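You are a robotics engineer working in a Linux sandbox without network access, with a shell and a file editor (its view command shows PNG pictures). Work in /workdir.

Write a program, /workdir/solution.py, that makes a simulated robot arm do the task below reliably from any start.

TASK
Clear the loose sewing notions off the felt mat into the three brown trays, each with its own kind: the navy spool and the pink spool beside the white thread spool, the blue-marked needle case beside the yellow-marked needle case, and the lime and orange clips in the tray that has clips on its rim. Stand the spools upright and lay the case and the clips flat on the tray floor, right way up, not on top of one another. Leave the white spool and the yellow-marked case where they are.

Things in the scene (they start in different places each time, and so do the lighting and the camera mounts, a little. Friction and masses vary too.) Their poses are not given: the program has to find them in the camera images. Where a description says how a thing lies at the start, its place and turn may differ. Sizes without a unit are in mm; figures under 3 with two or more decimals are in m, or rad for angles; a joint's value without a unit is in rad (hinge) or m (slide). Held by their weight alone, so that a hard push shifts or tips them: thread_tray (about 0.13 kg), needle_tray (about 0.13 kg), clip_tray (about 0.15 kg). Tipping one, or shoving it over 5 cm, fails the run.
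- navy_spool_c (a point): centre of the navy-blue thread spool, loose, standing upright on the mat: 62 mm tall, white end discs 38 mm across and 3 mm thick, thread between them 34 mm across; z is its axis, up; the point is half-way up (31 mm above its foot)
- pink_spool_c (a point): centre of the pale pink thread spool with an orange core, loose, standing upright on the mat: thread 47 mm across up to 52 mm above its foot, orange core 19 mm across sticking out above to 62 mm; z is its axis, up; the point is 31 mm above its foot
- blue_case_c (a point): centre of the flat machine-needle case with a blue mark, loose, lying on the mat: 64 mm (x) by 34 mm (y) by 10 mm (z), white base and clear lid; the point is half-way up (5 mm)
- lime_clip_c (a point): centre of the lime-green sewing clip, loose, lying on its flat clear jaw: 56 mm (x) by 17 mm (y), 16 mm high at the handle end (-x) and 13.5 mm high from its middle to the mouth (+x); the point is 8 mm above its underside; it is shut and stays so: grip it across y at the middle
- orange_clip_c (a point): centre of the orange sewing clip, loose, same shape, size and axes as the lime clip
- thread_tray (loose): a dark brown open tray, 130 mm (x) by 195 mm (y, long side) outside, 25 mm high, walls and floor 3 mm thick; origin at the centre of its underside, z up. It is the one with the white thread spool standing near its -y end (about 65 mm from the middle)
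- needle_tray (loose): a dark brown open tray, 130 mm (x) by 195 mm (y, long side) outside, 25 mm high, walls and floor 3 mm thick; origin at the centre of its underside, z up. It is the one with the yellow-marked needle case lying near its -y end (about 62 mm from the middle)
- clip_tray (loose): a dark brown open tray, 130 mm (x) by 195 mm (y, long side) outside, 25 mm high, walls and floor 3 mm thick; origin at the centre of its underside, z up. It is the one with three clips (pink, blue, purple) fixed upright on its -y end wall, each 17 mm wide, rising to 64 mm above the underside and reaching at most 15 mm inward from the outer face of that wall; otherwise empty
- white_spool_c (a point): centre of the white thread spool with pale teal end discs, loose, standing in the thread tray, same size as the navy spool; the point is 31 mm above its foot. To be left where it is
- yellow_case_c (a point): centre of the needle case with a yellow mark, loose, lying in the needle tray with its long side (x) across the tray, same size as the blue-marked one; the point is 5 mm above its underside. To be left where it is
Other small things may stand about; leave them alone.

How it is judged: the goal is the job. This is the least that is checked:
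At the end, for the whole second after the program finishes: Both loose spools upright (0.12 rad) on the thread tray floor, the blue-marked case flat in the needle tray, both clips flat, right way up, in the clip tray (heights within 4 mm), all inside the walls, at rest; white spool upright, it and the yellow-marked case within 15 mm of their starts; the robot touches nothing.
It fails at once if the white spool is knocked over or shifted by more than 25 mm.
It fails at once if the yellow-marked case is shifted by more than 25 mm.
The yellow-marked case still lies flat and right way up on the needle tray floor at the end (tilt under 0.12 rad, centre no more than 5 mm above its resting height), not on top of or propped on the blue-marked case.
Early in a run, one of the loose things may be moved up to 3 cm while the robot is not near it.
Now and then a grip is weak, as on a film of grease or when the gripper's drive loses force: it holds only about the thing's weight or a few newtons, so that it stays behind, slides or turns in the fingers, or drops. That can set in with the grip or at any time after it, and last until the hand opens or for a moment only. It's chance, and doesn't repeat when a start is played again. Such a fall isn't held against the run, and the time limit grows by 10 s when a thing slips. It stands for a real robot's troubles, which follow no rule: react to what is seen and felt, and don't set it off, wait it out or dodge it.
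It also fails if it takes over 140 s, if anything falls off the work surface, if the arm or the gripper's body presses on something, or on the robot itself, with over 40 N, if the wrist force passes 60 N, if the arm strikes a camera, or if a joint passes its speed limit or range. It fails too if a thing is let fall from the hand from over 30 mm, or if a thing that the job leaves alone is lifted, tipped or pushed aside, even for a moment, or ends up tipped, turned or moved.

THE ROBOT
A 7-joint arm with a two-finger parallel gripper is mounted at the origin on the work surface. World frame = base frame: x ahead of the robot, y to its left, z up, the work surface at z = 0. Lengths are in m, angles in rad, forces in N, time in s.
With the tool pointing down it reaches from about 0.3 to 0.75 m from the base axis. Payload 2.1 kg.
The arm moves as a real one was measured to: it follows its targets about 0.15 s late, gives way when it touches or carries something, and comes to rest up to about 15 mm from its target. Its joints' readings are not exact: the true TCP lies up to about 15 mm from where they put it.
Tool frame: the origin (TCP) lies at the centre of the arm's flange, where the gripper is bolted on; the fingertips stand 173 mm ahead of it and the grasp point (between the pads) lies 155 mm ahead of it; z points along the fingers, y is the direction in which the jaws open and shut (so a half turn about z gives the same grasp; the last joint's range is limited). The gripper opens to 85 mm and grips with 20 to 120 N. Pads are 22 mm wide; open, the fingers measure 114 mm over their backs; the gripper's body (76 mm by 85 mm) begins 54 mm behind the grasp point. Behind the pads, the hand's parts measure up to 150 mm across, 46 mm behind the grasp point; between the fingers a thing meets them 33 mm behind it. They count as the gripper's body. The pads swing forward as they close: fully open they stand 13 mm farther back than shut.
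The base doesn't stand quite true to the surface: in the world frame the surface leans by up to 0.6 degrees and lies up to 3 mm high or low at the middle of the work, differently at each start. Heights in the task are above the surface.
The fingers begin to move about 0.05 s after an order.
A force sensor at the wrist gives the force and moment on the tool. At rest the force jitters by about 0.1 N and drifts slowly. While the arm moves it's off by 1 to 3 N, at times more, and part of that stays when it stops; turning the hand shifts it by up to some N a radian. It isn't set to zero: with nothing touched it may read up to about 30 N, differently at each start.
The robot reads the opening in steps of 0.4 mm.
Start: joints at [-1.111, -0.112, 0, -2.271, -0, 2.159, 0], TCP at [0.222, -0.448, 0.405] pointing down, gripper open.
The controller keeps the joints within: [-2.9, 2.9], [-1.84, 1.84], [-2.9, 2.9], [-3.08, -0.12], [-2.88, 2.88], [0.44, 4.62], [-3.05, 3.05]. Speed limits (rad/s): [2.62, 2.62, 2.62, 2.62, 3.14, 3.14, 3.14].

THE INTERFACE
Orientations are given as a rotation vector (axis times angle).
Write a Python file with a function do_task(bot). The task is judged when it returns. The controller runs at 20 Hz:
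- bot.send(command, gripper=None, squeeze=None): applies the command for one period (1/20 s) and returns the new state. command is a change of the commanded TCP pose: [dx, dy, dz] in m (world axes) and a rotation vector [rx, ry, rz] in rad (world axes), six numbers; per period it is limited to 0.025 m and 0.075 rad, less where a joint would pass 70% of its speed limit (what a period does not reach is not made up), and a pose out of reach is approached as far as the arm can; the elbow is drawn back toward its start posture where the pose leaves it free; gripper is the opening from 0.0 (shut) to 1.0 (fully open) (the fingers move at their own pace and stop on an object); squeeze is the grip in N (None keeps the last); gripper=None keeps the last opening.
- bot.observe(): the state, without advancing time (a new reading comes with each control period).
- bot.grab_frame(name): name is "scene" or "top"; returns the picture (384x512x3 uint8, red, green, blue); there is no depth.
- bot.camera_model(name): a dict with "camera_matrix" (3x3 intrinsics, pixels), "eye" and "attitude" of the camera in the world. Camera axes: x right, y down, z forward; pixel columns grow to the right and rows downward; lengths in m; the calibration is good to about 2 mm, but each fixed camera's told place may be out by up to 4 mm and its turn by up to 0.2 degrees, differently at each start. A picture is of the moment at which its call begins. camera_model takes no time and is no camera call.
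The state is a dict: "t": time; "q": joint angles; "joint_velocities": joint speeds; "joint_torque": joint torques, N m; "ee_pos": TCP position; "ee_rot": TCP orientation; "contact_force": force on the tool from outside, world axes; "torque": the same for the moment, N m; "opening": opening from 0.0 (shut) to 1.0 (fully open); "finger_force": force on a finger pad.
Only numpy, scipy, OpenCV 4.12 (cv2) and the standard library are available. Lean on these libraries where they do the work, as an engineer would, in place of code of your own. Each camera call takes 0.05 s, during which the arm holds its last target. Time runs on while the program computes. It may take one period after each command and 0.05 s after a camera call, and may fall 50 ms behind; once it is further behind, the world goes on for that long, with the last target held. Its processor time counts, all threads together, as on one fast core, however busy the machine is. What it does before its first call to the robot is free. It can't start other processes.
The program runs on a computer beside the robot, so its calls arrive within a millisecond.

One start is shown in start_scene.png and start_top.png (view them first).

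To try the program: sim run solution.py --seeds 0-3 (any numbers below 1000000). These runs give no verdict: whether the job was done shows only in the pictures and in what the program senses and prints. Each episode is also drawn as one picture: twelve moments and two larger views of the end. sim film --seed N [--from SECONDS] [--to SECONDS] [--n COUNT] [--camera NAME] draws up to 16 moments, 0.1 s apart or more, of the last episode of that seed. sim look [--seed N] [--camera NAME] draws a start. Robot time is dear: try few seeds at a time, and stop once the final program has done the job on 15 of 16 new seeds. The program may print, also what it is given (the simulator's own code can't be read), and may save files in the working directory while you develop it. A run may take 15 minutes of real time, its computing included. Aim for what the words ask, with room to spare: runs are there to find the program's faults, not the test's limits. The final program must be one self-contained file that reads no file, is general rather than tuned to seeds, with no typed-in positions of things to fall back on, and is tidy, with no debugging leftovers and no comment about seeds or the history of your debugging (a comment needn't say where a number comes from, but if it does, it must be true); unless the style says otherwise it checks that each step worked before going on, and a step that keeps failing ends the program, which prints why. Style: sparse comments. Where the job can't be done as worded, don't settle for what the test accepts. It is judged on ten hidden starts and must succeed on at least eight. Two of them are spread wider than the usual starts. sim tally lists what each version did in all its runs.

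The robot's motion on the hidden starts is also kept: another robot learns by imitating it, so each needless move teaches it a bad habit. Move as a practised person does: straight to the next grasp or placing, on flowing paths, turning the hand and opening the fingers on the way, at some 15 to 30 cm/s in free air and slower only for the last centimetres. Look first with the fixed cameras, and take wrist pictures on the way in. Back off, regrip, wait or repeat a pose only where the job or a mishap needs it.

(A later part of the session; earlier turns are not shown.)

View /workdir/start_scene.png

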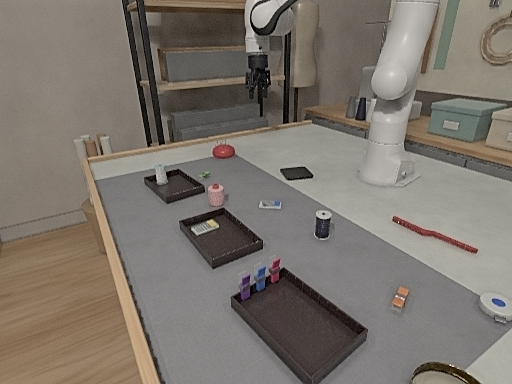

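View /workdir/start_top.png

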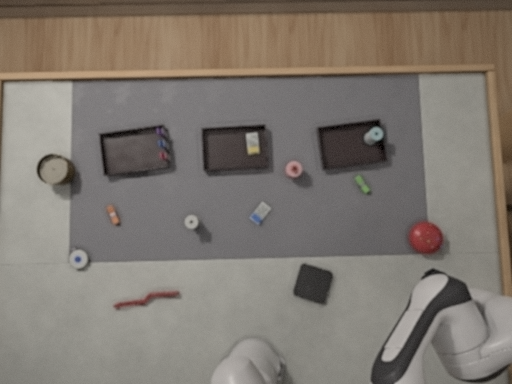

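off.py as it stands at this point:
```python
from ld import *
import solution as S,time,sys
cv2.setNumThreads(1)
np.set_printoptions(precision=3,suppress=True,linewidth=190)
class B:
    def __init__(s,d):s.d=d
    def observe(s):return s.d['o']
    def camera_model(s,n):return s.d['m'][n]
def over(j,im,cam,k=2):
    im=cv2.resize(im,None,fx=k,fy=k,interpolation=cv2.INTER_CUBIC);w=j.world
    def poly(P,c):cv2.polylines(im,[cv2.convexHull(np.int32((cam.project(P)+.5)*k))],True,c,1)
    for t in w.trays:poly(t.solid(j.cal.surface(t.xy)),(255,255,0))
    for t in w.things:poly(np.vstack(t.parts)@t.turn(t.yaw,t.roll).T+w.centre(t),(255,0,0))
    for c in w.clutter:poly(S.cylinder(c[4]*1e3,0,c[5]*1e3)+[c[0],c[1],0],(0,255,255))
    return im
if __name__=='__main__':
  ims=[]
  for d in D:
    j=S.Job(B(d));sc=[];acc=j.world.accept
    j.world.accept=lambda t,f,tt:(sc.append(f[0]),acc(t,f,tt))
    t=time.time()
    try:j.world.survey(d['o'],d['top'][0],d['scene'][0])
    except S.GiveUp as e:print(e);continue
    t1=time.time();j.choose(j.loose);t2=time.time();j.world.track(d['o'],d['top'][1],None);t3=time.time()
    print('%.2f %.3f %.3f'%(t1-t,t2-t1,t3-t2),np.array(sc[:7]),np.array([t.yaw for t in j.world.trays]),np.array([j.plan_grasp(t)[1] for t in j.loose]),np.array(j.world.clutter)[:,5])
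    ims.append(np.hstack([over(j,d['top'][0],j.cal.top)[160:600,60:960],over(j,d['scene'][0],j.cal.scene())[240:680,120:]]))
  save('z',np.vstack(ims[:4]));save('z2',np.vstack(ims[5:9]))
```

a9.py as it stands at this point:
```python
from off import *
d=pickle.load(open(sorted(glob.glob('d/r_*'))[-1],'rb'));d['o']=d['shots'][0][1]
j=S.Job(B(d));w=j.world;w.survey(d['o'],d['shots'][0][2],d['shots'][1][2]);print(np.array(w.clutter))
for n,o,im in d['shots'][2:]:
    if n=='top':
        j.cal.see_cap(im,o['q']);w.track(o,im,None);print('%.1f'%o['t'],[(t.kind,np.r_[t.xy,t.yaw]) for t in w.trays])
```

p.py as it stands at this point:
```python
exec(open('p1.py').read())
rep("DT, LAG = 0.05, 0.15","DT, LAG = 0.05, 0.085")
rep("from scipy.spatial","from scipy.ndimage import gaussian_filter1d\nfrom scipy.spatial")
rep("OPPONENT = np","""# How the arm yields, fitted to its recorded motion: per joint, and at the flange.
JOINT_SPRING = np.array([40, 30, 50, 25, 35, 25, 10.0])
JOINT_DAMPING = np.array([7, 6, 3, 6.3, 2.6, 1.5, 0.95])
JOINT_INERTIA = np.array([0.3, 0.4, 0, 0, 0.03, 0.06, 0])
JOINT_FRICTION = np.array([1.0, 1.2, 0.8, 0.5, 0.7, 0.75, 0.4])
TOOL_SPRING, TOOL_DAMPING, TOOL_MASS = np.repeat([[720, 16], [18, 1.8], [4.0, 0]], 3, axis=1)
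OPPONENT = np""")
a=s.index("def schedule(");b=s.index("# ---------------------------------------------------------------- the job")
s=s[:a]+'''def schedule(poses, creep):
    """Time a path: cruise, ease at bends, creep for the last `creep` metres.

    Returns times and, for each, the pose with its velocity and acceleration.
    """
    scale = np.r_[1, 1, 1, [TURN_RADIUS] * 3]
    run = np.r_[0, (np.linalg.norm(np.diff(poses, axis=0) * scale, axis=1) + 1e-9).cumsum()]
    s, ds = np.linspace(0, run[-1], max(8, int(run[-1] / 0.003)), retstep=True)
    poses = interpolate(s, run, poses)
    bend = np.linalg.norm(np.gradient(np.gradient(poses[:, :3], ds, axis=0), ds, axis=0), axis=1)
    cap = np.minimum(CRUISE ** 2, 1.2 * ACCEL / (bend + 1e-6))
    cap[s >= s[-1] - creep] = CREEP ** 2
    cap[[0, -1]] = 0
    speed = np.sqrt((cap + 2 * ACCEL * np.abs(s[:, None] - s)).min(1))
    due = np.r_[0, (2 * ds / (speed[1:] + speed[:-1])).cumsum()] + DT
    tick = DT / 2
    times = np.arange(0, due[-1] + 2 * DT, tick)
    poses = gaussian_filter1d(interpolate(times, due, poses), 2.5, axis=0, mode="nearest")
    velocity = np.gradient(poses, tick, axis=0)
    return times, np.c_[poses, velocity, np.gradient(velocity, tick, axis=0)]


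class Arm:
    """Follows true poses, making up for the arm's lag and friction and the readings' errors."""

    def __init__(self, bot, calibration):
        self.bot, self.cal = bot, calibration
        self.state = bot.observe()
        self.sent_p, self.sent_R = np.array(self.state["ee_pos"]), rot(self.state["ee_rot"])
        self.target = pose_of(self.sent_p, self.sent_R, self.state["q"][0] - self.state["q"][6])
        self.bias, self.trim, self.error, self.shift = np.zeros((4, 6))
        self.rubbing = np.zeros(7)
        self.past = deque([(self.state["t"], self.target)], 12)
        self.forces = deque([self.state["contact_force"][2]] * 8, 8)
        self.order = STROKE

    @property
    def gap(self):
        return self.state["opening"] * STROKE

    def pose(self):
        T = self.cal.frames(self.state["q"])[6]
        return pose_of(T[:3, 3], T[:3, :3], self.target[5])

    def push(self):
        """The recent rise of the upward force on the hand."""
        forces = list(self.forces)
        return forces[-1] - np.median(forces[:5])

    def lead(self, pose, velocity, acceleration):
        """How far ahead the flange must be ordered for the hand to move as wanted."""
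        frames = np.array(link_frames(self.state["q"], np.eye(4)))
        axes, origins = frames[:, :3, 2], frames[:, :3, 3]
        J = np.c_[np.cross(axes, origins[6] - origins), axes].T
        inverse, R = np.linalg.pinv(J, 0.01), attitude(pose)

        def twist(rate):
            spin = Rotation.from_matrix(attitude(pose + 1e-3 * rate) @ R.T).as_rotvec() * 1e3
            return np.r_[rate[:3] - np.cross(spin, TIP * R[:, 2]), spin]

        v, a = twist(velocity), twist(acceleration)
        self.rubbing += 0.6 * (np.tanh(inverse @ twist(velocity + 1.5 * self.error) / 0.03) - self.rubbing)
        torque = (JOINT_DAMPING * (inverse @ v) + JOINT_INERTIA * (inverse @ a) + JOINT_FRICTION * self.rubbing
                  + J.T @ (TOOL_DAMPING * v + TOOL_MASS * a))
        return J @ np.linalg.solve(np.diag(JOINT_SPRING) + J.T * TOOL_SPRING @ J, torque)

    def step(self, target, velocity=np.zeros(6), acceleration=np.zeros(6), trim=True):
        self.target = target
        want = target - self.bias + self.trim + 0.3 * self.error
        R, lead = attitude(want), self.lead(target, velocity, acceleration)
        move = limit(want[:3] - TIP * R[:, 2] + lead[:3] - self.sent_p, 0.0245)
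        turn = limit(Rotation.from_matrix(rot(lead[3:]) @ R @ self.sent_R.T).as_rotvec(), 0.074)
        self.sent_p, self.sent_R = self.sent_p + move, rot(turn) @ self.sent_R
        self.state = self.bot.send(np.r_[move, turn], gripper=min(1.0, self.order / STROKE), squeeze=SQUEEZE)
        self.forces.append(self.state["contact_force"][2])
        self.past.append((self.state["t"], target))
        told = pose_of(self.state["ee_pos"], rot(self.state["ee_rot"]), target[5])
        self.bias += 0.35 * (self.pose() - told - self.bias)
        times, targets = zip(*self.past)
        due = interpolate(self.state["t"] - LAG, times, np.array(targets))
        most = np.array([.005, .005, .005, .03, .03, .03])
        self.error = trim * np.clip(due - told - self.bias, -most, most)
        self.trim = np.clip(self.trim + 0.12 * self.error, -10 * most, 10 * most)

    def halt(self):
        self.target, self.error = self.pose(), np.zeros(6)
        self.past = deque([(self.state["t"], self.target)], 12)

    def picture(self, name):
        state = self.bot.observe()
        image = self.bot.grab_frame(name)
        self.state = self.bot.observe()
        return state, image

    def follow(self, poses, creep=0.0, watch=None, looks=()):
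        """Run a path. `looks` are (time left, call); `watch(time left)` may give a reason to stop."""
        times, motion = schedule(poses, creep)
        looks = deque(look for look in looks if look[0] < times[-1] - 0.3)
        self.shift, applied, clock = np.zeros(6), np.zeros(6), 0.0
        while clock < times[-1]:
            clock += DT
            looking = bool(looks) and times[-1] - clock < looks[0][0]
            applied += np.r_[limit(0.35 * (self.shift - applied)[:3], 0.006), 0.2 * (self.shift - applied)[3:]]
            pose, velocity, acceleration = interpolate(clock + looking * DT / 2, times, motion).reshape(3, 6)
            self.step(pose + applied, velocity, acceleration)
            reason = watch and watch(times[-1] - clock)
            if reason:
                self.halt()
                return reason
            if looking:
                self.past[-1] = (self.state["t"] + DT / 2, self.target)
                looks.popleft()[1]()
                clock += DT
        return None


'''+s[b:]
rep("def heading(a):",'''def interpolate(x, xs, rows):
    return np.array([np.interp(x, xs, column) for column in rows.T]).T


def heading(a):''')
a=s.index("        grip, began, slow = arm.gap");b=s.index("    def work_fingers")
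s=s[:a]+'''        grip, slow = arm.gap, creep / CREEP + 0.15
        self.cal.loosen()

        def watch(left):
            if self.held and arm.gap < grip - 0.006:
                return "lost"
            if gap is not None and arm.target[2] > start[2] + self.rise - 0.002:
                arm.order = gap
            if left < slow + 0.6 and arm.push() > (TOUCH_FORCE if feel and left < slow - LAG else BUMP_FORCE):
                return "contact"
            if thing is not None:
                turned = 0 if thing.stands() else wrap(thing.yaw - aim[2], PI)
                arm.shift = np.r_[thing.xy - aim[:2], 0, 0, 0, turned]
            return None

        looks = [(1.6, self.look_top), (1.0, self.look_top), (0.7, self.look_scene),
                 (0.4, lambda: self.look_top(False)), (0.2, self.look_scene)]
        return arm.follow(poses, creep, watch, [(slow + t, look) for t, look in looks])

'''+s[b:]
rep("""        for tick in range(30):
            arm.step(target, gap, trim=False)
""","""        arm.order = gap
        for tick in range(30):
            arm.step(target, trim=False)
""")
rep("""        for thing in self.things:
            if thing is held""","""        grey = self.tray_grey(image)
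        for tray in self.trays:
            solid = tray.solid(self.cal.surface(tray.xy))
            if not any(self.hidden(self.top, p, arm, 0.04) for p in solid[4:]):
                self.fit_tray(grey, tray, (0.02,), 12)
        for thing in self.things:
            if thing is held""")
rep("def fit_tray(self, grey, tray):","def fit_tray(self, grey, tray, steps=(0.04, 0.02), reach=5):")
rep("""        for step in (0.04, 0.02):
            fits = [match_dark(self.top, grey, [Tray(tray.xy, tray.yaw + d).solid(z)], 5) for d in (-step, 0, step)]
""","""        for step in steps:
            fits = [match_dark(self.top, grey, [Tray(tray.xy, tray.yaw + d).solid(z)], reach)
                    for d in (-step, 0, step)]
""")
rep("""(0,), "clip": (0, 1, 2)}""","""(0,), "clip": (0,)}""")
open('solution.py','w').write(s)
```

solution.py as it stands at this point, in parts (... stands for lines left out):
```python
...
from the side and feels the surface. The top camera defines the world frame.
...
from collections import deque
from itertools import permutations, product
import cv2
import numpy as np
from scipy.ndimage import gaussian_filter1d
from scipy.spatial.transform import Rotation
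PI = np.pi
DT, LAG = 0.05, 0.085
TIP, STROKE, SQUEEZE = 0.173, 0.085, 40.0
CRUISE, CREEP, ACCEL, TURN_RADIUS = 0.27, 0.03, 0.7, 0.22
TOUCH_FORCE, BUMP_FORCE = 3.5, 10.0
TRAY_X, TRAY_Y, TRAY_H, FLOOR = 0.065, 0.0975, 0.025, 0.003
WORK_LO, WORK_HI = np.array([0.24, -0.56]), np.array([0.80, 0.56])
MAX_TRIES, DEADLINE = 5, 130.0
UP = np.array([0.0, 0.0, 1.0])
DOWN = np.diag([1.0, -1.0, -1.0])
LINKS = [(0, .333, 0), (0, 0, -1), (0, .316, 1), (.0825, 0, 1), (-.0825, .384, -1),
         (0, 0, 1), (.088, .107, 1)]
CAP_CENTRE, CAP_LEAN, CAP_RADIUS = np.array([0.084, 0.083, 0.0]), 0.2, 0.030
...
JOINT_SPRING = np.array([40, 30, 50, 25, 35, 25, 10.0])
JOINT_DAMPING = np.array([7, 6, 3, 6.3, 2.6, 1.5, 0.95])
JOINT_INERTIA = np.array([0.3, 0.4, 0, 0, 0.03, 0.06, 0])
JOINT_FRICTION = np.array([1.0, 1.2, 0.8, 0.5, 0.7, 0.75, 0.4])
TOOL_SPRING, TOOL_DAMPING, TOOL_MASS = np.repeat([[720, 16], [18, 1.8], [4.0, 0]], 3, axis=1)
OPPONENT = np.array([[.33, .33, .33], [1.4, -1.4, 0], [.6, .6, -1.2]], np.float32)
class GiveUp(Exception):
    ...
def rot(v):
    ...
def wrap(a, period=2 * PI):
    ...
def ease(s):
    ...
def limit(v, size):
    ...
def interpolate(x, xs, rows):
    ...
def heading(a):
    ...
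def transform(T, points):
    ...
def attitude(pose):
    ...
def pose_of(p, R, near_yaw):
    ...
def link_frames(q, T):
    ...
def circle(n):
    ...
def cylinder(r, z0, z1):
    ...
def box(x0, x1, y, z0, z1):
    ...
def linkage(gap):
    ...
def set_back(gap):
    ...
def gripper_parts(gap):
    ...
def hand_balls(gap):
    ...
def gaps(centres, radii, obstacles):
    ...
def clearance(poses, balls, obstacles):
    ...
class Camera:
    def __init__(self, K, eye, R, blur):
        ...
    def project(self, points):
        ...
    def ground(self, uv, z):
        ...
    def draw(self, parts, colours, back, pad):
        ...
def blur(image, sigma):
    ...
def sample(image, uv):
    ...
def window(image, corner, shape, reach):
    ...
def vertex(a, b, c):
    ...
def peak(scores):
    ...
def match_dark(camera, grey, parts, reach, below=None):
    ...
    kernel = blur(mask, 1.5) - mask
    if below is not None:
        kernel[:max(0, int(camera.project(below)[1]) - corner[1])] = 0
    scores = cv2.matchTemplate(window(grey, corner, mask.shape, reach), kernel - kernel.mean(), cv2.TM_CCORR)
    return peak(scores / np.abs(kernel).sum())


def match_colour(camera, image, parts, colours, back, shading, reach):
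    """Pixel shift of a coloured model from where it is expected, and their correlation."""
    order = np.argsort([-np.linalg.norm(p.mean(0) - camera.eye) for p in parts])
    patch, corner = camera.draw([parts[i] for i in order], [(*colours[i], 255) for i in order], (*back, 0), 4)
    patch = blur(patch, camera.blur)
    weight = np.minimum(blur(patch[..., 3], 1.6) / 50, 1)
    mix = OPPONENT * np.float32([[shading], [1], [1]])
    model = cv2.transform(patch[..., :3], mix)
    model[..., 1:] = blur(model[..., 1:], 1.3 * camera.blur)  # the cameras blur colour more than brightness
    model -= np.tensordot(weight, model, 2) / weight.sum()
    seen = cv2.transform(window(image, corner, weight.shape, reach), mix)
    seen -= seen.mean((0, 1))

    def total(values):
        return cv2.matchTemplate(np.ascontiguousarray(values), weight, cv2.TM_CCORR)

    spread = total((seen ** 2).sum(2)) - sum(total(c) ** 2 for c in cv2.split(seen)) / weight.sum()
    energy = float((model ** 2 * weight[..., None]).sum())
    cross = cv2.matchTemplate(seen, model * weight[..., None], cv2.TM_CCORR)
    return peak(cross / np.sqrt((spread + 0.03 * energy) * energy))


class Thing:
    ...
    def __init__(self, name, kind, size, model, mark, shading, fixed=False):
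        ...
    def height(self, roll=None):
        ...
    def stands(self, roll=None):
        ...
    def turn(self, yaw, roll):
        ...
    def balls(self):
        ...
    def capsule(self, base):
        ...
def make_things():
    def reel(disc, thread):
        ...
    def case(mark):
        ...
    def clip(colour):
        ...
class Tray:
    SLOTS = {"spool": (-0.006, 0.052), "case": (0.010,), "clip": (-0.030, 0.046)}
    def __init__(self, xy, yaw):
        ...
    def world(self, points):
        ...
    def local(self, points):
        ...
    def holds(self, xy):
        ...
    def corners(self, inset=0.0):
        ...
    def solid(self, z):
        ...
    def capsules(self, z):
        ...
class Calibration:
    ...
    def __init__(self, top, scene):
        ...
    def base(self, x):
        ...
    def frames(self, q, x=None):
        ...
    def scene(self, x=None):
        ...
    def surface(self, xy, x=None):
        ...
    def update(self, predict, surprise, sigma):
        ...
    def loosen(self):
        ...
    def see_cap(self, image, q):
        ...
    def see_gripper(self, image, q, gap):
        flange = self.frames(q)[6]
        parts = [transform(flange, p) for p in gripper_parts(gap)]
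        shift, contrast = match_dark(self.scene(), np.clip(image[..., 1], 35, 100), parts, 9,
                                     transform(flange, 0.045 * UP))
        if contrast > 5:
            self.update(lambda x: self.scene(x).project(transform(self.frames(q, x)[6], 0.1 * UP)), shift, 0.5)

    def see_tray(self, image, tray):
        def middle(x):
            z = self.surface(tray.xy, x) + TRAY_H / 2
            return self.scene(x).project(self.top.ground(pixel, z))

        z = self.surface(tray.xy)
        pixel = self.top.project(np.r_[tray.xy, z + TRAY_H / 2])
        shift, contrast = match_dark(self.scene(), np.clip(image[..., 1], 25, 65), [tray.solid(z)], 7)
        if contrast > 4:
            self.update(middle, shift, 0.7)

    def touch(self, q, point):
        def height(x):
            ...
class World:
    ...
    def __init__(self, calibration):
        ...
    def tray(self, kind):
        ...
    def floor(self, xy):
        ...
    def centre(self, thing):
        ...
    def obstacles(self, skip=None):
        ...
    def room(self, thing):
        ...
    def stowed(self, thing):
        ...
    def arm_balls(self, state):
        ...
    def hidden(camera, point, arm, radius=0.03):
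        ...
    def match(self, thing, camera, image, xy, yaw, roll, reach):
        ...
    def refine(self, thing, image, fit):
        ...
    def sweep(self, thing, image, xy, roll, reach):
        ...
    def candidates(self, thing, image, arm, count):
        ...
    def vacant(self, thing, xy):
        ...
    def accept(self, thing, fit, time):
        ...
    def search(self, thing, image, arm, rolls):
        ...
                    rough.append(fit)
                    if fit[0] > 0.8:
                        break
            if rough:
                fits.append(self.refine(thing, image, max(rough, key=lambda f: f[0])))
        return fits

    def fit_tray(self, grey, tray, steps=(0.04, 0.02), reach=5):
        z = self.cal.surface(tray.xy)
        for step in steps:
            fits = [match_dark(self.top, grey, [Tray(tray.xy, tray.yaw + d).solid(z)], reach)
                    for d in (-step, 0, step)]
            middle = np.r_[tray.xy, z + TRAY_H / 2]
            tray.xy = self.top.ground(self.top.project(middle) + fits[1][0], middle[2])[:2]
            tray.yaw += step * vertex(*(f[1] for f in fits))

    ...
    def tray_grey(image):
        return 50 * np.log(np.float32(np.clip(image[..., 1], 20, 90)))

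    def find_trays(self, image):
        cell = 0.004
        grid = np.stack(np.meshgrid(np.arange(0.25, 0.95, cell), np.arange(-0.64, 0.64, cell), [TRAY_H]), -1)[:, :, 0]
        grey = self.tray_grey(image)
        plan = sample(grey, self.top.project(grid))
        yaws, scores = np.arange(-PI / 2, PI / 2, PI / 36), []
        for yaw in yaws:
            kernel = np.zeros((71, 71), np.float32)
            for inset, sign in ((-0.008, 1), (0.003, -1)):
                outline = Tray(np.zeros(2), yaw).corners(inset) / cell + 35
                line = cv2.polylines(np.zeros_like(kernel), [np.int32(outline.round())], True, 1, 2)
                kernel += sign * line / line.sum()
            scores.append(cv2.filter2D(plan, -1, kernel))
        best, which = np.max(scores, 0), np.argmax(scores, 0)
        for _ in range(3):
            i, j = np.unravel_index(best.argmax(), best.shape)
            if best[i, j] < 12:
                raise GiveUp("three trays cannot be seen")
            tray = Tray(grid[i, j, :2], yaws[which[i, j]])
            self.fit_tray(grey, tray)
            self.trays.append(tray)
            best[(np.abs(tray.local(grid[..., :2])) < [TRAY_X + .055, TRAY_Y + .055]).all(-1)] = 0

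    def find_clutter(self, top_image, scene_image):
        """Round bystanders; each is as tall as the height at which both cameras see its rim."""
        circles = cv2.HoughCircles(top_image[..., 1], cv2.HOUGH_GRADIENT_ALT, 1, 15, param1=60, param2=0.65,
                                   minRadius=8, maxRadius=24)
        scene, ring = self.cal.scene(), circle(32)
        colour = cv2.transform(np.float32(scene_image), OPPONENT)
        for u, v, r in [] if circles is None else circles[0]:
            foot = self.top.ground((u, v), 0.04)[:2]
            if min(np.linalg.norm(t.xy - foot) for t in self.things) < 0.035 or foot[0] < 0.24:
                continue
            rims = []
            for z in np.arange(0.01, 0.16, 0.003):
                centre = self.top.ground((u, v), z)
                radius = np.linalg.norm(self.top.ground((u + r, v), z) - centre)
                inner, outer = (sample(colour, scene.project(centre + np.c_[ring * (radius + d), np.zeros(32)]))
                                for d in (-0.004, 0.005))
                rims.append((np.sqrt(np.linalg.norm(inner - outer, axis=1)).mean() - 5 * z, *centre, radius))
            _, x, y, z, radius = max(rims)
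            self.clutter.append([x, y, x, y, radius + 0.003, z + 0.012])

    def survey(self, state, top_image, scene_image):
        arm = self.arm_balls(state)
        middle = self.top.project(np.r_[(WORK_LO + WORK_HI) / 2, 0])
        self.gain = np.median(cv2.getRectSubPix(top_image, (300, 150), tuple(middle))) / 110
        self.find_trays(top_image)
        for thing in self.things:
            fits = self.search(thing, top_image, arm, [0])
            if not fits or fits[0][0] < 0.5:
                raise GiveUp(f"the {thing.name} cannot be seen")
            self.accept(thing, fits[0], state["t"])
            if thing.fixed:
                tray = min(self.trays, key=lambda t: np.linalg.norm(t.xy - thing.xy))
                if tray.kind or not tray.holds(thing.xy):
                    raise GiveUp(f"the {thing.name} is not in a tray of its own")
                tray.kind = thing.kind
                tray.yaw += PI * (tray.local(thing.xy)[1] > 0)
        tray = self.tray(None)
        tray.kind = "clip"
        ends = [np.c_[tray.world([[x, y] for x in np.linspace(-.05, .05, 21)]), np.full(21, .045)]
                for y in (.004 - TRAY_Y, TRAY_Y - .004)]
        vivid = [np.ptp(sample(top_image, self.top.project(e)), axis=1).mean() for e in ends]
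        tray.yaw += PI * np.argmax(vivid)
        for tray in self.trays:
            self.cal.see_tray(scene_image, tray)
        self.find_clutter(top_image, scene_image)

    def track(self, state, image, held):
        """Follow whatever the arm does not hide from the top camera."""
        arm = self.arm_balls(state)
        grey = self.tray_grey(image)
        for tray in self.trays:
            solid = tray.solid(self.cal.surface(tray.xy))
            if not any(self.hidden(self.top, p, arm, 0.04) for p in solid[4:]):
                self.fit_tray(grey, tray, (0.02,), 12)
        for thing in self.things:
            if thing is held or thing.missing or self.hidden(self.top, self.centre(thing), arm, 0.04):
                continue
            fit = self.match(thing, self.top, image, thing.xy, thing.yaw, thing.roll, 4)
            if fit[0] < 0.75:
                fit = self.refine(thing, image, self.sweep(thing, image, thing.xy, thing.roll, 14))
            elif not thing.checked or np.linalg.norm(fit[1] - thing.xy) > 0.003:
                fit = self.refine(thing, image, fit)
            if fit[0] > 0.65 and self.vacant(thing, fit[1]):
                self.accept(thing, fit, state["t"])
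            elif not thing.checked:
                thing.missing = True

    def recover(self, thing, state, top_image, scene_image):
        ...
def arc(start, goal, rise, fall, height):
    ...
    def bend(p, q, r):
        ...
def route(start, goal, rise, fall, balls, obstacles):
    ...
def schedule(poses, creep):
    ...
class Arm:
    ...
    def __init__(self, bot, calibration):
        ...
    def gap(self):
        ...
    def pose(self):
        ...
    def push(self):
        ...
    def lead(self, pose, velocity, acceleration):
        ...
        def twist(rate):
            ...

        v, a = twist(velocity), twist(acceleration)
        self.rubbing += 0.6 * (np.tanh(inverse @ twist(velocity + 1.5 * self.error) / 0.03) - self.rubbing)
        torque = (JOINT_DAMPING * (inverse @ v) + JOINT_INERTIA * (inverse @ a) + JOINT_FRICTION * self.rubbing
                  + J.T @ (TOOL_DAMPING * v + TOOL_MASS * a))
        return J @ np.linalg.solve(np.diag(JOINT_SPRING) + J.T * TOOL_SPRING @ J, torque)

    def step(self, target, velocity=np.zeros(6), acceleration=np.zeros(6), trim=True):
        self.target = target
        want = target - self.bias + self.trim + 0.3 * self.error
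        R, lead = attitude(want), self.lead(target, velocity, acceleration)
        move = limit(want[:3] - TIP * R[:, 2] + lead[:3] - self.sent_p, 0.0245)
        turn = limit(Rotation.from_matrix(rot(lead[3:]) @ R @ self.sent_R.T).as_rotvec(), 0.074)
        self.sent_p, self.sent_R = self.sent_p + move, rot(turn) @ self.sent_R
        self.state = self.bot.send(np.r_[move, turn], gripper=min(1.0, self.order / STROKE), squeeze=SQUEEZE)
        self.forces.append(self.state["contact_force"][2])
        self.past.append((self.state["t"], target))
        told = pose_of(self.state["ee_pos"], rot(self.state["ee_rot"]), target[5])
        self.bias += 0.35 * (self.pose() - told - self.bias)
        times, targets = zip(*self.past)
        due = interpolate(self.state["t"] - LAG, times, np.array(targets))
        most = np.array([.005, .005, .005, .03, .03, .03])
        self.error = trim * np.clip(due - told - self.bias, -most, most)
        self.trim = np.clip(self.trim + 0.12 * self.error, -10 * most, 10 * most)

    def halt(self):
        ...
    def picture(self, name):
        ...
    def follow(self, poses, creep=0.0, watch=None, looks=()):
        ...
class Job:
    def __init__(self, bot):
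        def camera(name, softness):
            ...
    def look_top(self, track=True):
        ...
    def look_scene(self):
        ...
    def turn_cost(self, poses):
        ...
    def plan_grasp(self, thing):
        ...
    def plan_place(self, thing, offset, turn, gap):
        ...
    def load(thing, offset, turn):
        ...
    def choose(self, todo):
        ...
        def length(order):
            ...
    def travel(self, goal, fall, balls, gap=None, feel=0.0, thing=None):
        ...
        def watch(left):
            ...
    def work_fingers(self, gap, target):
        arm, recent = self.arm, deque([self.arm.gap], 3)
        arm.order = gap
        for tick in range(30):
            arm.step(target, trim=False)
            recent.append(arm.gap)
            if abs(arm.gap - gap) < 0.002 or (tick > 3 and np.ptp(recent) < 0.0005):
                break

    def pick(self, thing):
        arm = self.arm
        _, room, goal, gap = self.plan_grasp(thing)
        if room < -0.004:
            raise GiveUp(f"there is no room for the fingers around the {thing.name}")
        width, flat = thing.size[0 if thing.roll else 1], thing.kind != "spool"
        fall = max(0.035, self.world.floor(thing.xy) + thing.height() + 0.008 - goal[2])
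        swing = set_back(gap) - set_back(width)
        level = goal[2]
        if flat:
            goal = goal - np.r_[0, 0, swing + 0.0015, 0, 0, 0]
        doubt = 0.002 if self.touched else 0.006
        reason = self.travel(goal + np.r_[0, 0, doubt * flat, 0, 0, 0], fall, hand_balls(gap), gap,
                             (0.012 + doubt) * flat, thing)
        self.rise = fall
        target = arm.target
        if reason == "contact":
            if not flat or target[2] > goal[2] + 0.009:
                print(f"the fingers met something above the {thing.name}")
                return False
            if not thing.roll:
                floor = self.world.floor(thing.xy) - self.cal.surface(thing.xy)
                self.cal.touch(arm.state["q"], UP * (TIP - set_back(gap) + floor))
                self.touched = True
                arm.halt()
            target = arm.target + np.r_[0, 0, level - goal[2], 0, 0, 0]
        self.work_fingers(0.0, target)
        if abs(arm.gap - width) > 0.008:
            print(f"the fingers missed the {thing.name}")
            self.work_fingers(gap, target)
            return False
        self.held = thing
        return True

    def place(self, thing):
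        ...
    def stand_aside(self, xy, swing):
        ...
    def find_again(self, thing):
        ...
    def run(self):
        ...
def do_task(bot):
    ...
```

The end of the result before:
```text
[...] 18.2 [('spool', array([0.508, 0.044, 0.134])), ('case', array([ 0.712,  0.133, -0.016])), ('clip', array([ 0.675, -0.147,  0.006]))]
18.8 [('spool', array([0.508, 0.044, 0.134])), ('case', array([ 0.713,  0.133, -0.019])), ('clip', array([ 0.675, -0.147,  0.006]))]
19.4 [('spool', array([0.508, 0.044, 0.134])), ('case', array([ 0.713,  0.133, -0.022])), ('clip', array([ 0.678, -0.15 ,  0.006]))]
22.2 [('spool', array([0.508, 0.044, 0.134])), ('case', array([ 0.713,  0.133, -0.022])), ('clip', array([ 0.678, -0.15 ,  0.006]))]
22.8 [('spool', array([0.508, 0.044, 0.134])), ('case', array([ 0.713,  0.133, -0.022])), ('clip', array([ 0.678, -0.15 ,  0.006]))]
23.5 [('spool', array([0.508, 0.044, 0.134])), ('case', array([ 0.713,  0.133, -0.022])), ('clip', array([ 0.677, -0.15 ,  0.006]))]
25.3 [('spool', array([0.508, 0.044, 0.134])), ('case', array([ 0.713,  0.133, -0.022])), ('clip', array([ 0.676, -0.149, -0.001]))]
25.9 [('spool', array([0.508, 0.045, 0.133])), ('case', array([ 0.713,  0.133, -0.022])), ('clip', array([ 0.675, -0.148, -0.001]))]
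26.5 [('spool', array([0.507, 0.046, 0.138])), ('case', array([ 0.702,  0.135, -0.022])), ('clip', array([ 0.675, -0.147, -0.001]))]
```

```bash
cd /workdir; cat > p.py <<'E'
exec(open('p1.py').read())
a=s.index("        circles = cv2.HoughCircles");b=s.index("            rims = []")
s=s[:a]+'''        scene, ring = self.cal.scene(), circle(32)
        colour = cv2.transform(np.float32(scene_image), OPPONENT)
        for u, v, r in round_outlines(top_image):
            foot = self.top.ground((u, v), 0.04)[:2]
            if (foot[0] < WORK_LO[0] or any(t.holds(foot) for t in self.trays)
                    or min(np.linalg.norm(t.xy - foot) for t in self.things) < 0.04):
                continue
'''+s[b:]
rep("def match_colour(",'''def round_outlines(image):
    """Circles (column, row, radius) along nearly all of which a sharp edge runs."""
    grey = np.float32(image[..., 1])
    gx, gy = cv2.Sobel(grey, -1, 1, 0, scale=1 / 8), cv2.Sobel(grey, -1, 0, 1, scale=1 / 8)
    strength = gx * gx + gy * gy + 16
    field = (gx * gx - gy * gy) / strength, 2 * gx * gy / strength
    y, x = np.mgrid[-22:23, -22:23]
    radii, scores = np.arange(9, 20), []
    for r in radii:
        ring = np.maximum(1 - np.abs(np.hypot(x, y) - r), 0)
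        kernels = [ring / ring.sum() * wave(2 * np.arctan2(y, x)) for wave in (np.cos, np.sin)]
        scores.append(sum(cv2.filter2D(f, -1, k) for f, k in zip(field, kernels)))
    best = np.max(scores, 0)
    rows, columns = np.nonzero((best > 0.55) & (best == cv2.dilate(best, np.ones((21, 21), np.uint8))))
    return [(u, v, max(r for r, s in zip(radii, scores) if s[v, u] > 0.7 * best[v, u]) - 0.5)
            for v, u in zip(rows, columns)]


def match_colour(''')
rep("np.clip(image[..., 1], 20, 90)","np.clip(image[..., 1], 18, 65)")
rep("if best[i, j] < 12:","if best[i, j] < 8:")
rep("""                self.fit_tray(grey, tray, (0.02,), 12)
""","""                shift, contrast = match_dark(self.top, grey, [solid], 13)
                if np.hypot(*shift) > 2.5 and contrast > 2 * max(1, match_dark(self.top, grey, [solid], 2)[1]):
                    self.fit_tray(grey, tray, 13)
""")
rep("def fit_tray(self, grey, tray, steps=(0.04, 0.02), reach=5):","def fit_tray(self, grey, tray, reach=5):")
rep("for step in steps:","for step in (0.04, 0.02):")
rep("""            arm.step(target, trim=False)
""","""            arm.step(target, trim=np.array([1, 1, 0, 1, 1, 1]))
""")
rep("acceleration=np.zeros(6), trim=True","acceleration=np.zeros(6), trim=1.0")
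rep("level - goal[2], 0, 0, 0]","level - goal[2] + 0.001, 0, 0, 0]")
open('solution.py','w').write(s)
E
python3 p.py; python3 off.py; python3 a9.py | cut -c1-160|tail -12
```

View /workdir/pics/z.png

```text
1.23 0.031 0.032 [0.938 0.949 0.888 0.935 0.918 0.898 0.919] [ 0.155 -0.087  0.004] [0.068 0.016 0.052 0.091 0.055] [0.07  0.022 0.046 0.133]
1.19 0.040 0.047 [0.929 0.954 0.926 0.933 0.921 0.914 0.9  ] [-0.156 -0.161  0.066] [0.042 0.052 0.07  0.021 0.099] [0.085 0.031 0.028 0.136]
1.27 0.027 0.037 [0.939 0.957 0.904 0.944 0.928 0.906 0.797] [-0.12  -0.134 -0.102] [0.028 0.071 0.109 0.017 0.054] [0.064 0.022 0.028 0.025 0.022]
1.14 0.035 0.047 [0.919 0.952 0.945 0.91  0.937 0.901 0.875] [-0.155 -0.069 -0.078] [0.051 0.085 0.017 0.017 0.043] [0.076 0.025 0.022]
1.22 0.023 0.030 [0.921 0.913 0.934 0.911 0.923 0.838 0.927] [ 0.006  0.022 -0.099] [0.028 0.023 0.101 0.052 0.023] [0.076 0.028 0.025 0.1  ]
1.06 0.038 0.044 [0.908 0.95  0.941 0.877 0.913 0.911 0.925] [-0.104 -0.064 -0.155] [0.042 0.054 0.042 0.02  0.022] [0.064 0.025 0.046 0.136]
1.22 0.033 0.042 [0.946 0.946 0.954 0.947 0.933 0.879 0.919] [-0.049 -0.087  0.137] [0.026 0.065 0.076 0.087 0.016] [0.067 0.028 0.046 0.136]
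1.12 0.036 0.045 [0.883 0.918 0.92  0.901 0.94  0.904 0.937] [-0.067 -0.089  0.087] [0.047 0.023 0.073 0.014 0.029] [0.079 0.052 0.025 0.028 0.022]
the white spool is not in a tray of its own
1.33 0.040 0.047 [0.919 0.954 0.897 0.87  0.916 0.905 0.936] [ 0.09  -0.135  0.175] [0.05  0.02  0.014 0.031 0.018] [0.064 0.031 0.031 0.136]
three trays cannot be seen
three trays cannot be seen
1.12 0.023 0.039 [0.942 0.946 0.927 0.94  0.86  0.885 0.88 ] [-0.103 -0.115  0.008] [0.067 0.103 0.056 0.031 0.038] [0.061 0.022 0.022 0.13 ]
1.35 0.027 0.035 [0.935 0.963 0.767 0.94  0.875 0.828 0.904] [-0.104 -0.142 -0.001] [0.024 0.033 0.086 0.072 0.015] [0.067 0.025 0.049 0.133]
14.0 [('spool', array([0.508, 0.044, 0.155])), ('case', array([ 0.71 ,  0.131, -0.087])), ('clip', array([ 0.682, -0.151,  0.004]))]
16.0 [('spool', array([0.508, 0.044, 0.155])), ('case', array([ 0.71 ,  0.131, -0.087])), ('clip', array([ 0.682, -0.151,  0.004]))]
16.6 [('spool', array([0.508, 0.044, 0.155])), ('case', array([ 0.71 ,  0.131, -0.087])), ('clip', array([ 0.682, -0.151,  0.004]))]
18.2 [('spool', array([0.508, 0.044, 0.155])), ('case', array([ 0.71 ,  0.131, -0.087])), ('clip', array([ 0.682, -0.151,  0.004]))]
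18.8 [('spool', array([0.508, 0.044, 0.155])), ('case', array([ 0.71 ,  0.131, -0.087])), ('clip', array([ 0.682, -0.151,  0.004]))]
19.4 [('spool', array([0.508, 0.044, 0.155])), ('case', array([ 0.71 ,  0.131, -0.087])), ('clip', array([ 0.682, -0.151,  0.004]))]
22.2 [('spool', array([0.508, 0.044, 0.155])), ('case', array([ 0.71 ,  0.131, -0.087])), ('clip', array([ 0.682, -0.151,  0.004]))]
22.8 [('spool', array([0.508, 0.044, 0.155])), ('case', array([ 0.71 ,  0.131, -0.087])), ('clip', array([ 0.682, -0.151,  0.004]))]
23.5 [('spool', array([0.508, 0.044, 0.155])), ('case', array([ 0.71 ,  0.131, -0.087])), ('clip', array([ 0.682, -0.151,  0.004]))]
25.3 [('spool', array([0.508, 0.044, 0.155])), ('case', array([ 0.71 ,  0.131, -0.087])), ('clip', array([ 0.682, -0.151,  0.004]))]
25.9 [('spool', array([0.508, 0.044, 0.155])), ('case', array([ 0.71 ,  0.131, -0.087])), ('clip', array([ 0.682, -0.151,  0.004]))]
26.5 [('spool', array([0.508, 0.044, 0.155])), ('case', array([ 0.71 ,  0.131, -0.087])), ('clip', array([ 0.682, -0.151,  0.004]))]
```

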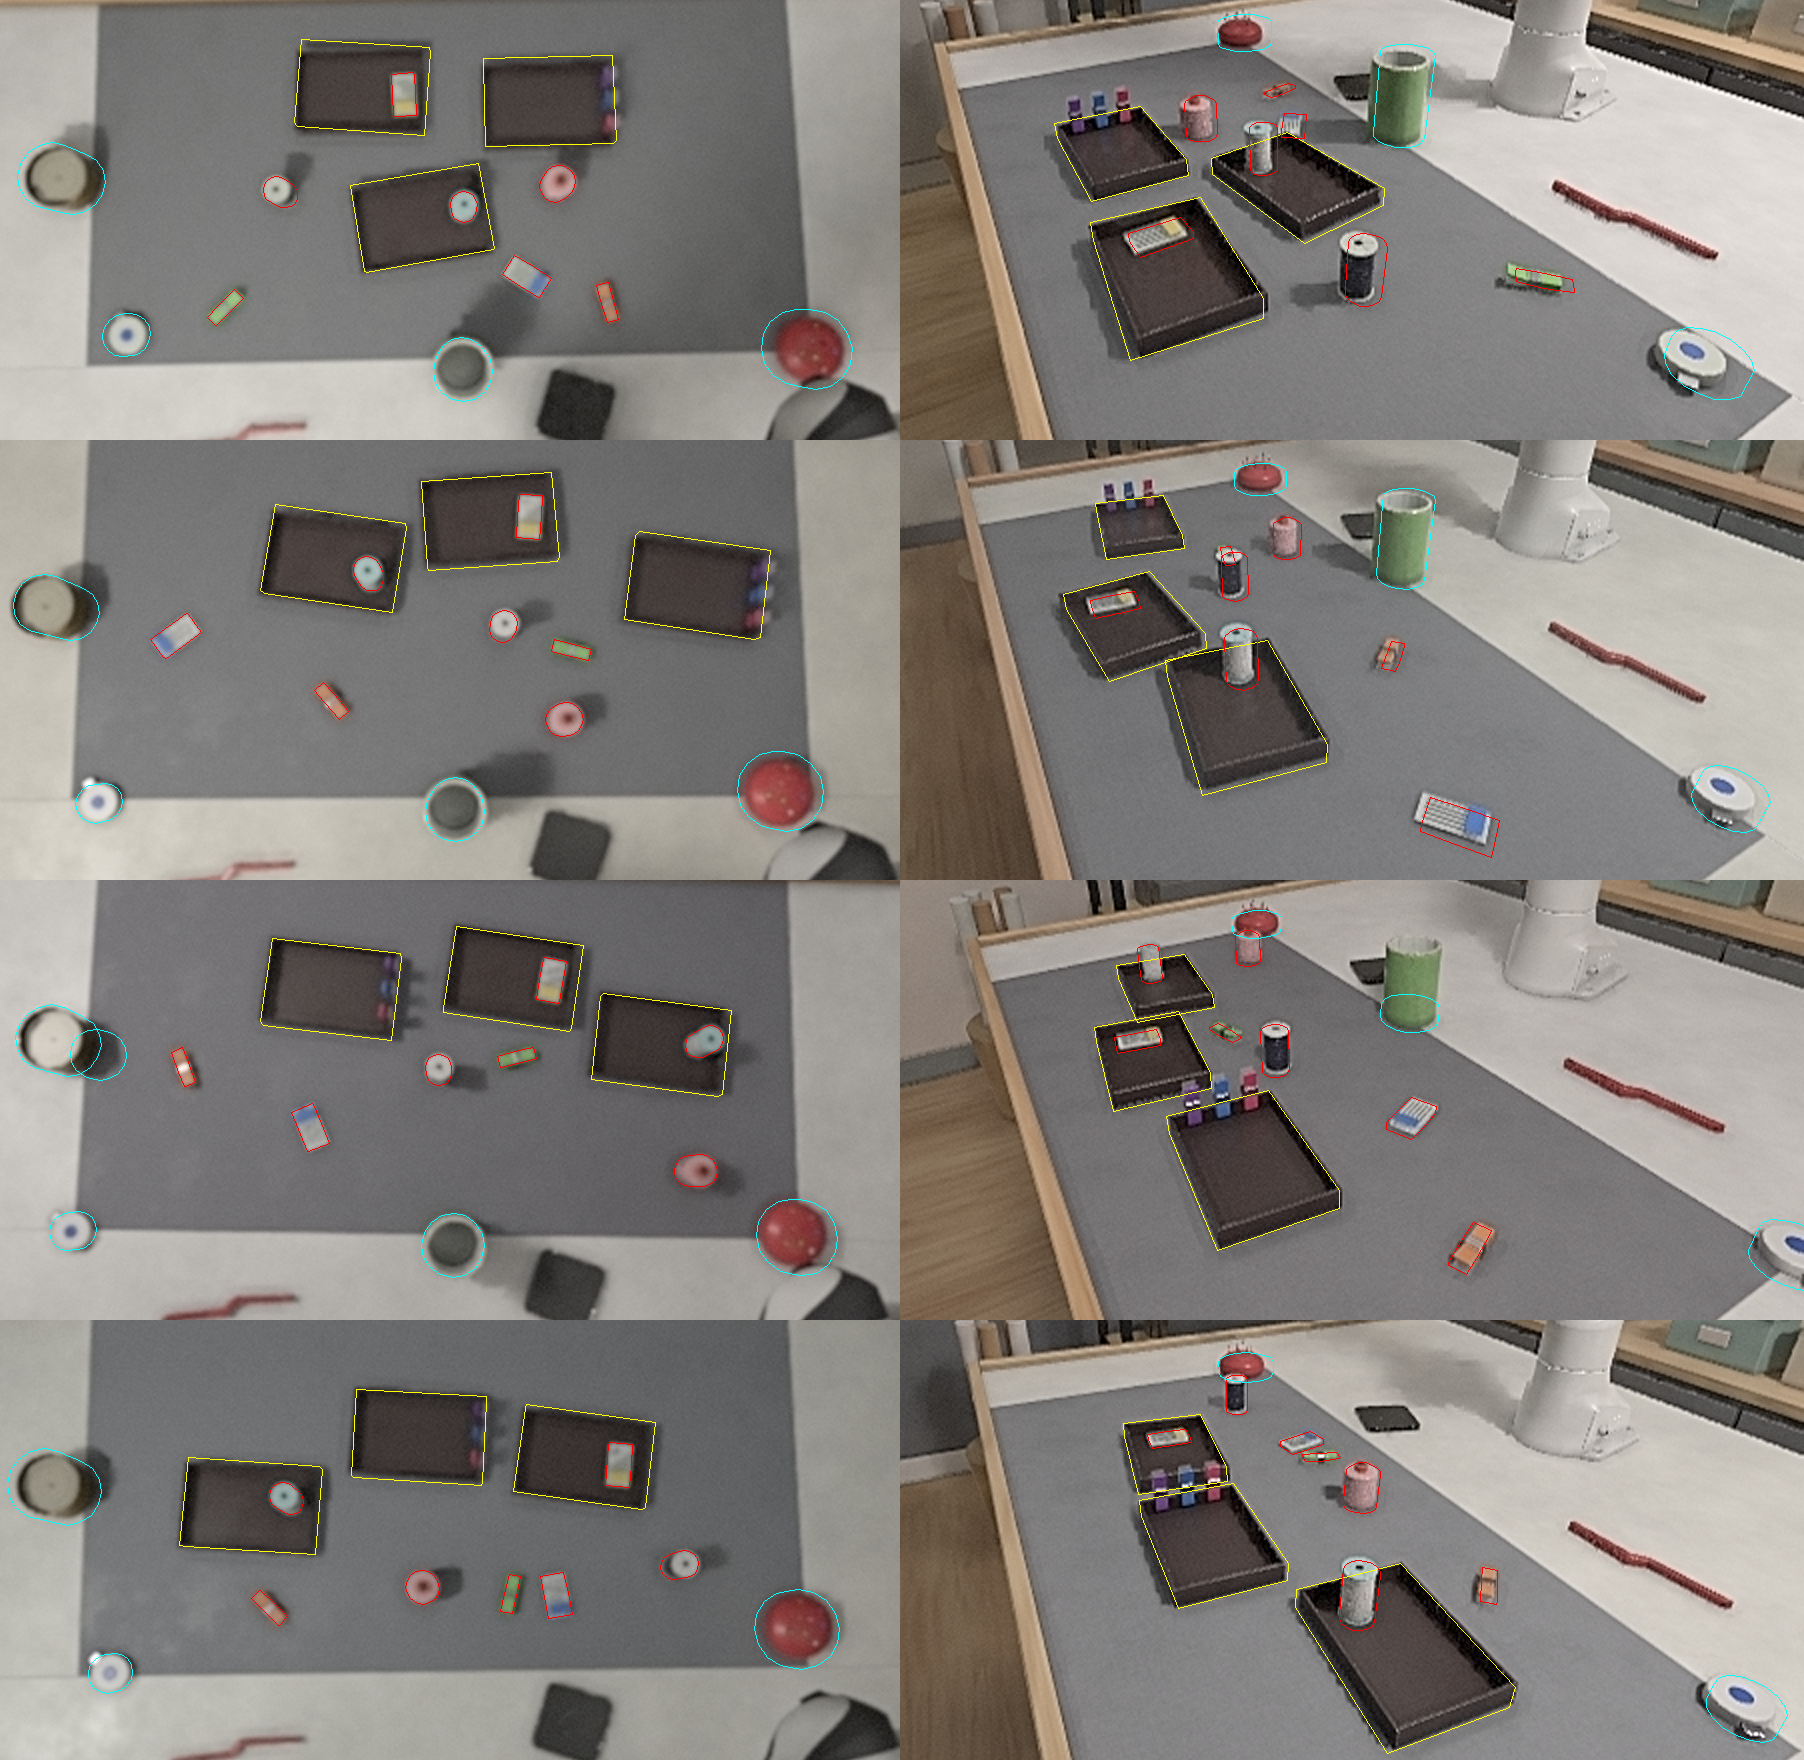

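```bash
cd /workdir; cat > p.py <<'E'
exec(open('p1.py').read())
rep("np.clip(image[..., 1], 18, 65)","np.clip(image[..., 1], 25, 100)")
rep("if best[i, j] < 8:","if best[i, j] < 10:")
rep("for step in (0.04, 0.02):","for step in (0.04, 0.03, 0.02):")
a=s.index("            rims = []");b=s.index("    def survey")
s=s[:a]+'''            guesses = []
            for z in np.arange(0.015, 0.16, 0.005):
                centre = self.top.ground((u, v), z)
                radius = np.linalg.norm(self.top.ground((u + r, v), z) - centre)
                across = np.cross(centre - scene.eye, UP)
                across /= np.linalg.norm(across)
                axis = centre - np.outer(np.arange(0, z, 0.004), UP)
                edges = [sample(colour, scene.project(axis + side * across * (radius - 0.009)))
                         - sample(colour, scene.project(axis + side * across * (radius + 0.009))) for side in (-1, 1)]
                evidence = np.clip(np.linalg.norm(edges, axis=2), 0, 50).min(0) - 22
                guesses.append((evidence.sum(), *centre, radius))
            _, x, y, z, radius = max(guesses)
            self.clutter.append([x, y, x, y, radius + 0.002, z + 0.005])

'''+s[b:]
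rep("scene, ring = self.cal.scene(), circle(32)","scene = self.cal.scene()")
rep("Round bystanders; each is as tall as the height at which both cameras see its rim.","Round bystanders, each as tall as its sides reach in the scene camera.")
a=s.index("    def see_tray");b=s.index("    def touch")
s=s[:a]+'''    def see_twice(self, point, shift):
        """A point seen from above appears in the scene camera, off by `shift` pixels."""
        pixel, height = self.top.project(point), point[2] - self.surface(point)
        self.update(lambda x: self.scene(x).project(self.top.ground(pixel, self.surface(point, x) + height)),
                    shift, 0.6)

'''+s[b:]
rep("""        for tray in self.trays:
            self.cal.see_tray(scene_image, tray)
""","""        for thing in sorted(self.things, key=lambda t: -t.xy[1]):
            scene, centre = self.cal.scene(), self.centre(thing)
            score, xy, *_ = self.match(thing, scene, scene_image, thing.xy, thing.yaw, 0, 7)
            if score > 0.6:
                self.cal.see_twice(centre, scene.project(np.r_[xy, centre[2]]) - scene.project(centre))
""")
open('solution.py','w').write(s)
E
python3 p.py; cat >> off.py <<'E'
  np.set_printoptions(precision=2)
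  for d in D:
    j=S.Job(B(d));w=j.world;w.survey(d['o'],d['top'][0],d['scene'][0]);sc=j.cal.scene();r=[]
    for t in w.things:
        f=w.match(t,sc,d['scene'][0],t.xy,t.yaw,0,7);c=w.centre(t);r.append('%.2f(%4.1f %4.1f)'%(f[0],*(sc.project(np.r_[f[1],c[2]])-sc.project(c))))
    print(*r)
E
python3 off.py
```

```text
1.54 0.056 0.059 [0.938 0.949 0.888 0.935 0.918 0.898 0.919] [ 0.134 -0.037 -0.005] [0.066 0.02  0.054 0.086 0.055] [0.085 0.03  0.035 0.12 ]
1.50 0.037 0.066 [0.929 0.954 0.926 0.933 0.921 0.914 0.9  ] [-0.15  -0.152  0.063] [0.042 0.052 0.088 0.021 0.099] [0.05 0.05 0.02 0.13]
1.98 0.050 0.068 [0.939 0.957 0.904 0.944 0.928 0.906 0.797] [-0.134 -0.124 -0.101] [0.029 0.068 0.11  0.019 0.054] [0.065 0.02  0.02  0.035 0.12 ]
1.24 0.035 0.042 [0.919 0.952 0.945 0.91  0.937 0.901 0.875] [-0.143 -0.073 -0.073] [0.05  0.085 0.017 0.017 0.042] [0.02 0.02 0.04]
1.41 0.031 0.037 [0.921 0.913 0.934 0.911 0.923 0.838 0.927] [-0.101 -0.008  0.087] [0.028 0.021 0.101 0.046 0.024] [0.085 0.03  0.02  0.11 ]
1.20 0.025 0.035 [0.908 0.95  0.941 0.877 0.913 0.911 0.925] [-0.101 -0.144 -0.047] [0.042 0.053 0.044 0.018 0.022] [0.06  0.02  0.045 0.115]
1.05 0.033 0.041 [0.946 0.946 0.954 0.947 0.933 0.879 0.919] [-0.047 -0.047  0.087] [0.026 0.066 0.077 0.083 0.017] [0.075 0.03  0.11  0.065]
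1.32 0.037 0.045 [0.883 0.918 0.92  0.901 0.94  0.904 0.937] [-0.091 -0.067  0.095] [0.048 0.021 0.073 0.015 0.029] [0.08  0.02  0.02  0.03  0.115]
1.13 0.024 0.029 [0.891 0.954 0.879 0.952 0.939 0.904 0.913] [-0.037  3.147  0.092] [0.11  0.065 0.079 0.053 0.062] [0.07 0.02 0.03 0.13]
1.11 0.028 0.034 [0.919 0.954 0.897 0.87  0.916 0.905 0.936] [-0.112  0.087  0.124] [0.05  0.024 0.017 0.028 0.018] [0.05  0.035 0.03  0.13 ]
1.15 0.038 0.043 [0.945 0.96  0.903 0.925 0.909 0.907 0.911] [ 0.084 -0.023 -0.118] [0.071 0.083 0.016 0.006 0.06 ] [0.085 0.03  0.045 0.135]
1.37 0.034 0.052 [0.844 0.953 0.938 0.682 0.906 0.916 0.924] [ 0.089 -0.151 -0.064] [0.072 0.041 0.042 0.042 0.05 ] [0.045 0.03  0.04  0.125]
1.24 0.034 0.041 [0.942 0.946 0.927 0.94  0.86  0.885 0.88 ] [-0.101 -0.121  0.011] [0.068 0.103 0.058 0.032 0.038] [0.02  0.02  0.02  0.135]
1.74 0.034 0.043 [0.935 0.963 0.767 0.94  0.875 0.828 0.904] [-0.109 -0.171 -0.002] [0.031 0.035 0.089 0.072 0.016] [0.08 0.02 0.05 0.13]
0.62( 0.3 -0.1) 0.85(-0.0  0.3) 0.91(-0.3  0.1) 0.77(-0.0 -0.0) 0.58( 0.3 -1.0) 0.73(-0.4 -0.3) 0.75( 0.6 -0.0)
0.69( 0.5 -0.5) 0.84( 0.0  0.4) 0.88(-0.5  0.0) 0.80( 0.2  0.2) 0.74(-0.1 -1.9) 0.33(-1.3 -2.1) 0.85( 0.0 -0.3)
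0.43( 0.5  0.4) 0.87( 0.4  0.2) 0.91(-0.2  0.1) 0.44( 0.2  1.2) 0.77(-0.3 -0.1) 0.74(-0.3  0.3) 0.85( 0.2 -0.8)
0.63( 0.0 -0.5) 0.85(-0.5  0.1) 0.75(-0.7  0.1) 0.81( 0.2  0.2) 0.45( 0.5 -0.1) 0.60( 0.2  0.3) 0.84( 0.1 -0.2)
0.54( 0.7 -0.5) 0.86( 0.3 -0.7) 0.91(-0.0  0.0) 0.90( 0.2  0.0) 0.81( 0.3  0.1) 0.81(-0.1  0.4) 0.79(-0.6  0.1)
0.31( 0.9  6.8) 0.85(-0.3  0.3) 0.85(-0.1  0.1) 0.50(-0.8 -0.2) 0.60( 0.4 -0.4) 0.55( 1.3  1.1) 0.80(-0.3  0.1)
0.71(-0.1 -0.0) 0.86(-0.1  0.0) 0.90(-0.1 -0.1) 0.71( 0.1  0.0) 0.51( 0.3 -0.7) 0.71( 0.3 -0.1) 0.81(-0.0  0.2)
0.68( 0.0 -0.8) 0.85( 0.0  0.1) 0.78(-0.2  0.2) 0.88( 0.0  0.1) 0.77(-0.0 -0.1) 0.80( 0.1 -0.1) 0.76( 0.7  0.2)
0.41( 0.9  0.2) 0.38( 0.7 -0.9) 0.81( 0.0 -0.2) 0.70( 0.2  0.3) 0.50( 0.5 -0.7) 0.48( 0.1 -0.0) 0.61(-0.1  0.4)
0.64( 0.4 -0.2) 0.85( 0.3 -0.1) 0.89(-0.1 -0.2) 0.79(-0.1 -0.3) 0.44( 2.9  1.0) 0.77(-0.1  0.4) 0.84( 0.1  0.1)
0.62( 0.1 -0.1) 0.84(-0.4  0.2) 0.89(-0.1 -0.1) 0.74( 0.2  0.2) 0.64( 0.2 -0.2) 0.70(-0.2  0.1) 0.58( 0.3  0.1)
0.66(-0.1 -0.5) 0.87( 0.2  0.2) 0.89(-0.0 -0.1) 0.83(-0.4 -0.1) 0.77(-0.1 -0.2) 0.77(-0.0  0.3) 0.80( 0.3  0.0)
0.67( 0.3 -0.6) 0.59(-0.1 -0.9) 0.91( 0.0  0.1) 0.71(-0.1  0.5) 0.49(-0.4 -1.0) 0.62(-0.2 -0.1) 0.82(-0.2  0.1)
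0.27( 1.3  7.0) 0.83( 0.2 -0.1) 0.76(-0.4  0.0) 0.73(-0.3  0.7) 0.57( 0.9 -0.5) 0.58( 0.3 -0.1) 0.77( 0.3 -0.1)
```

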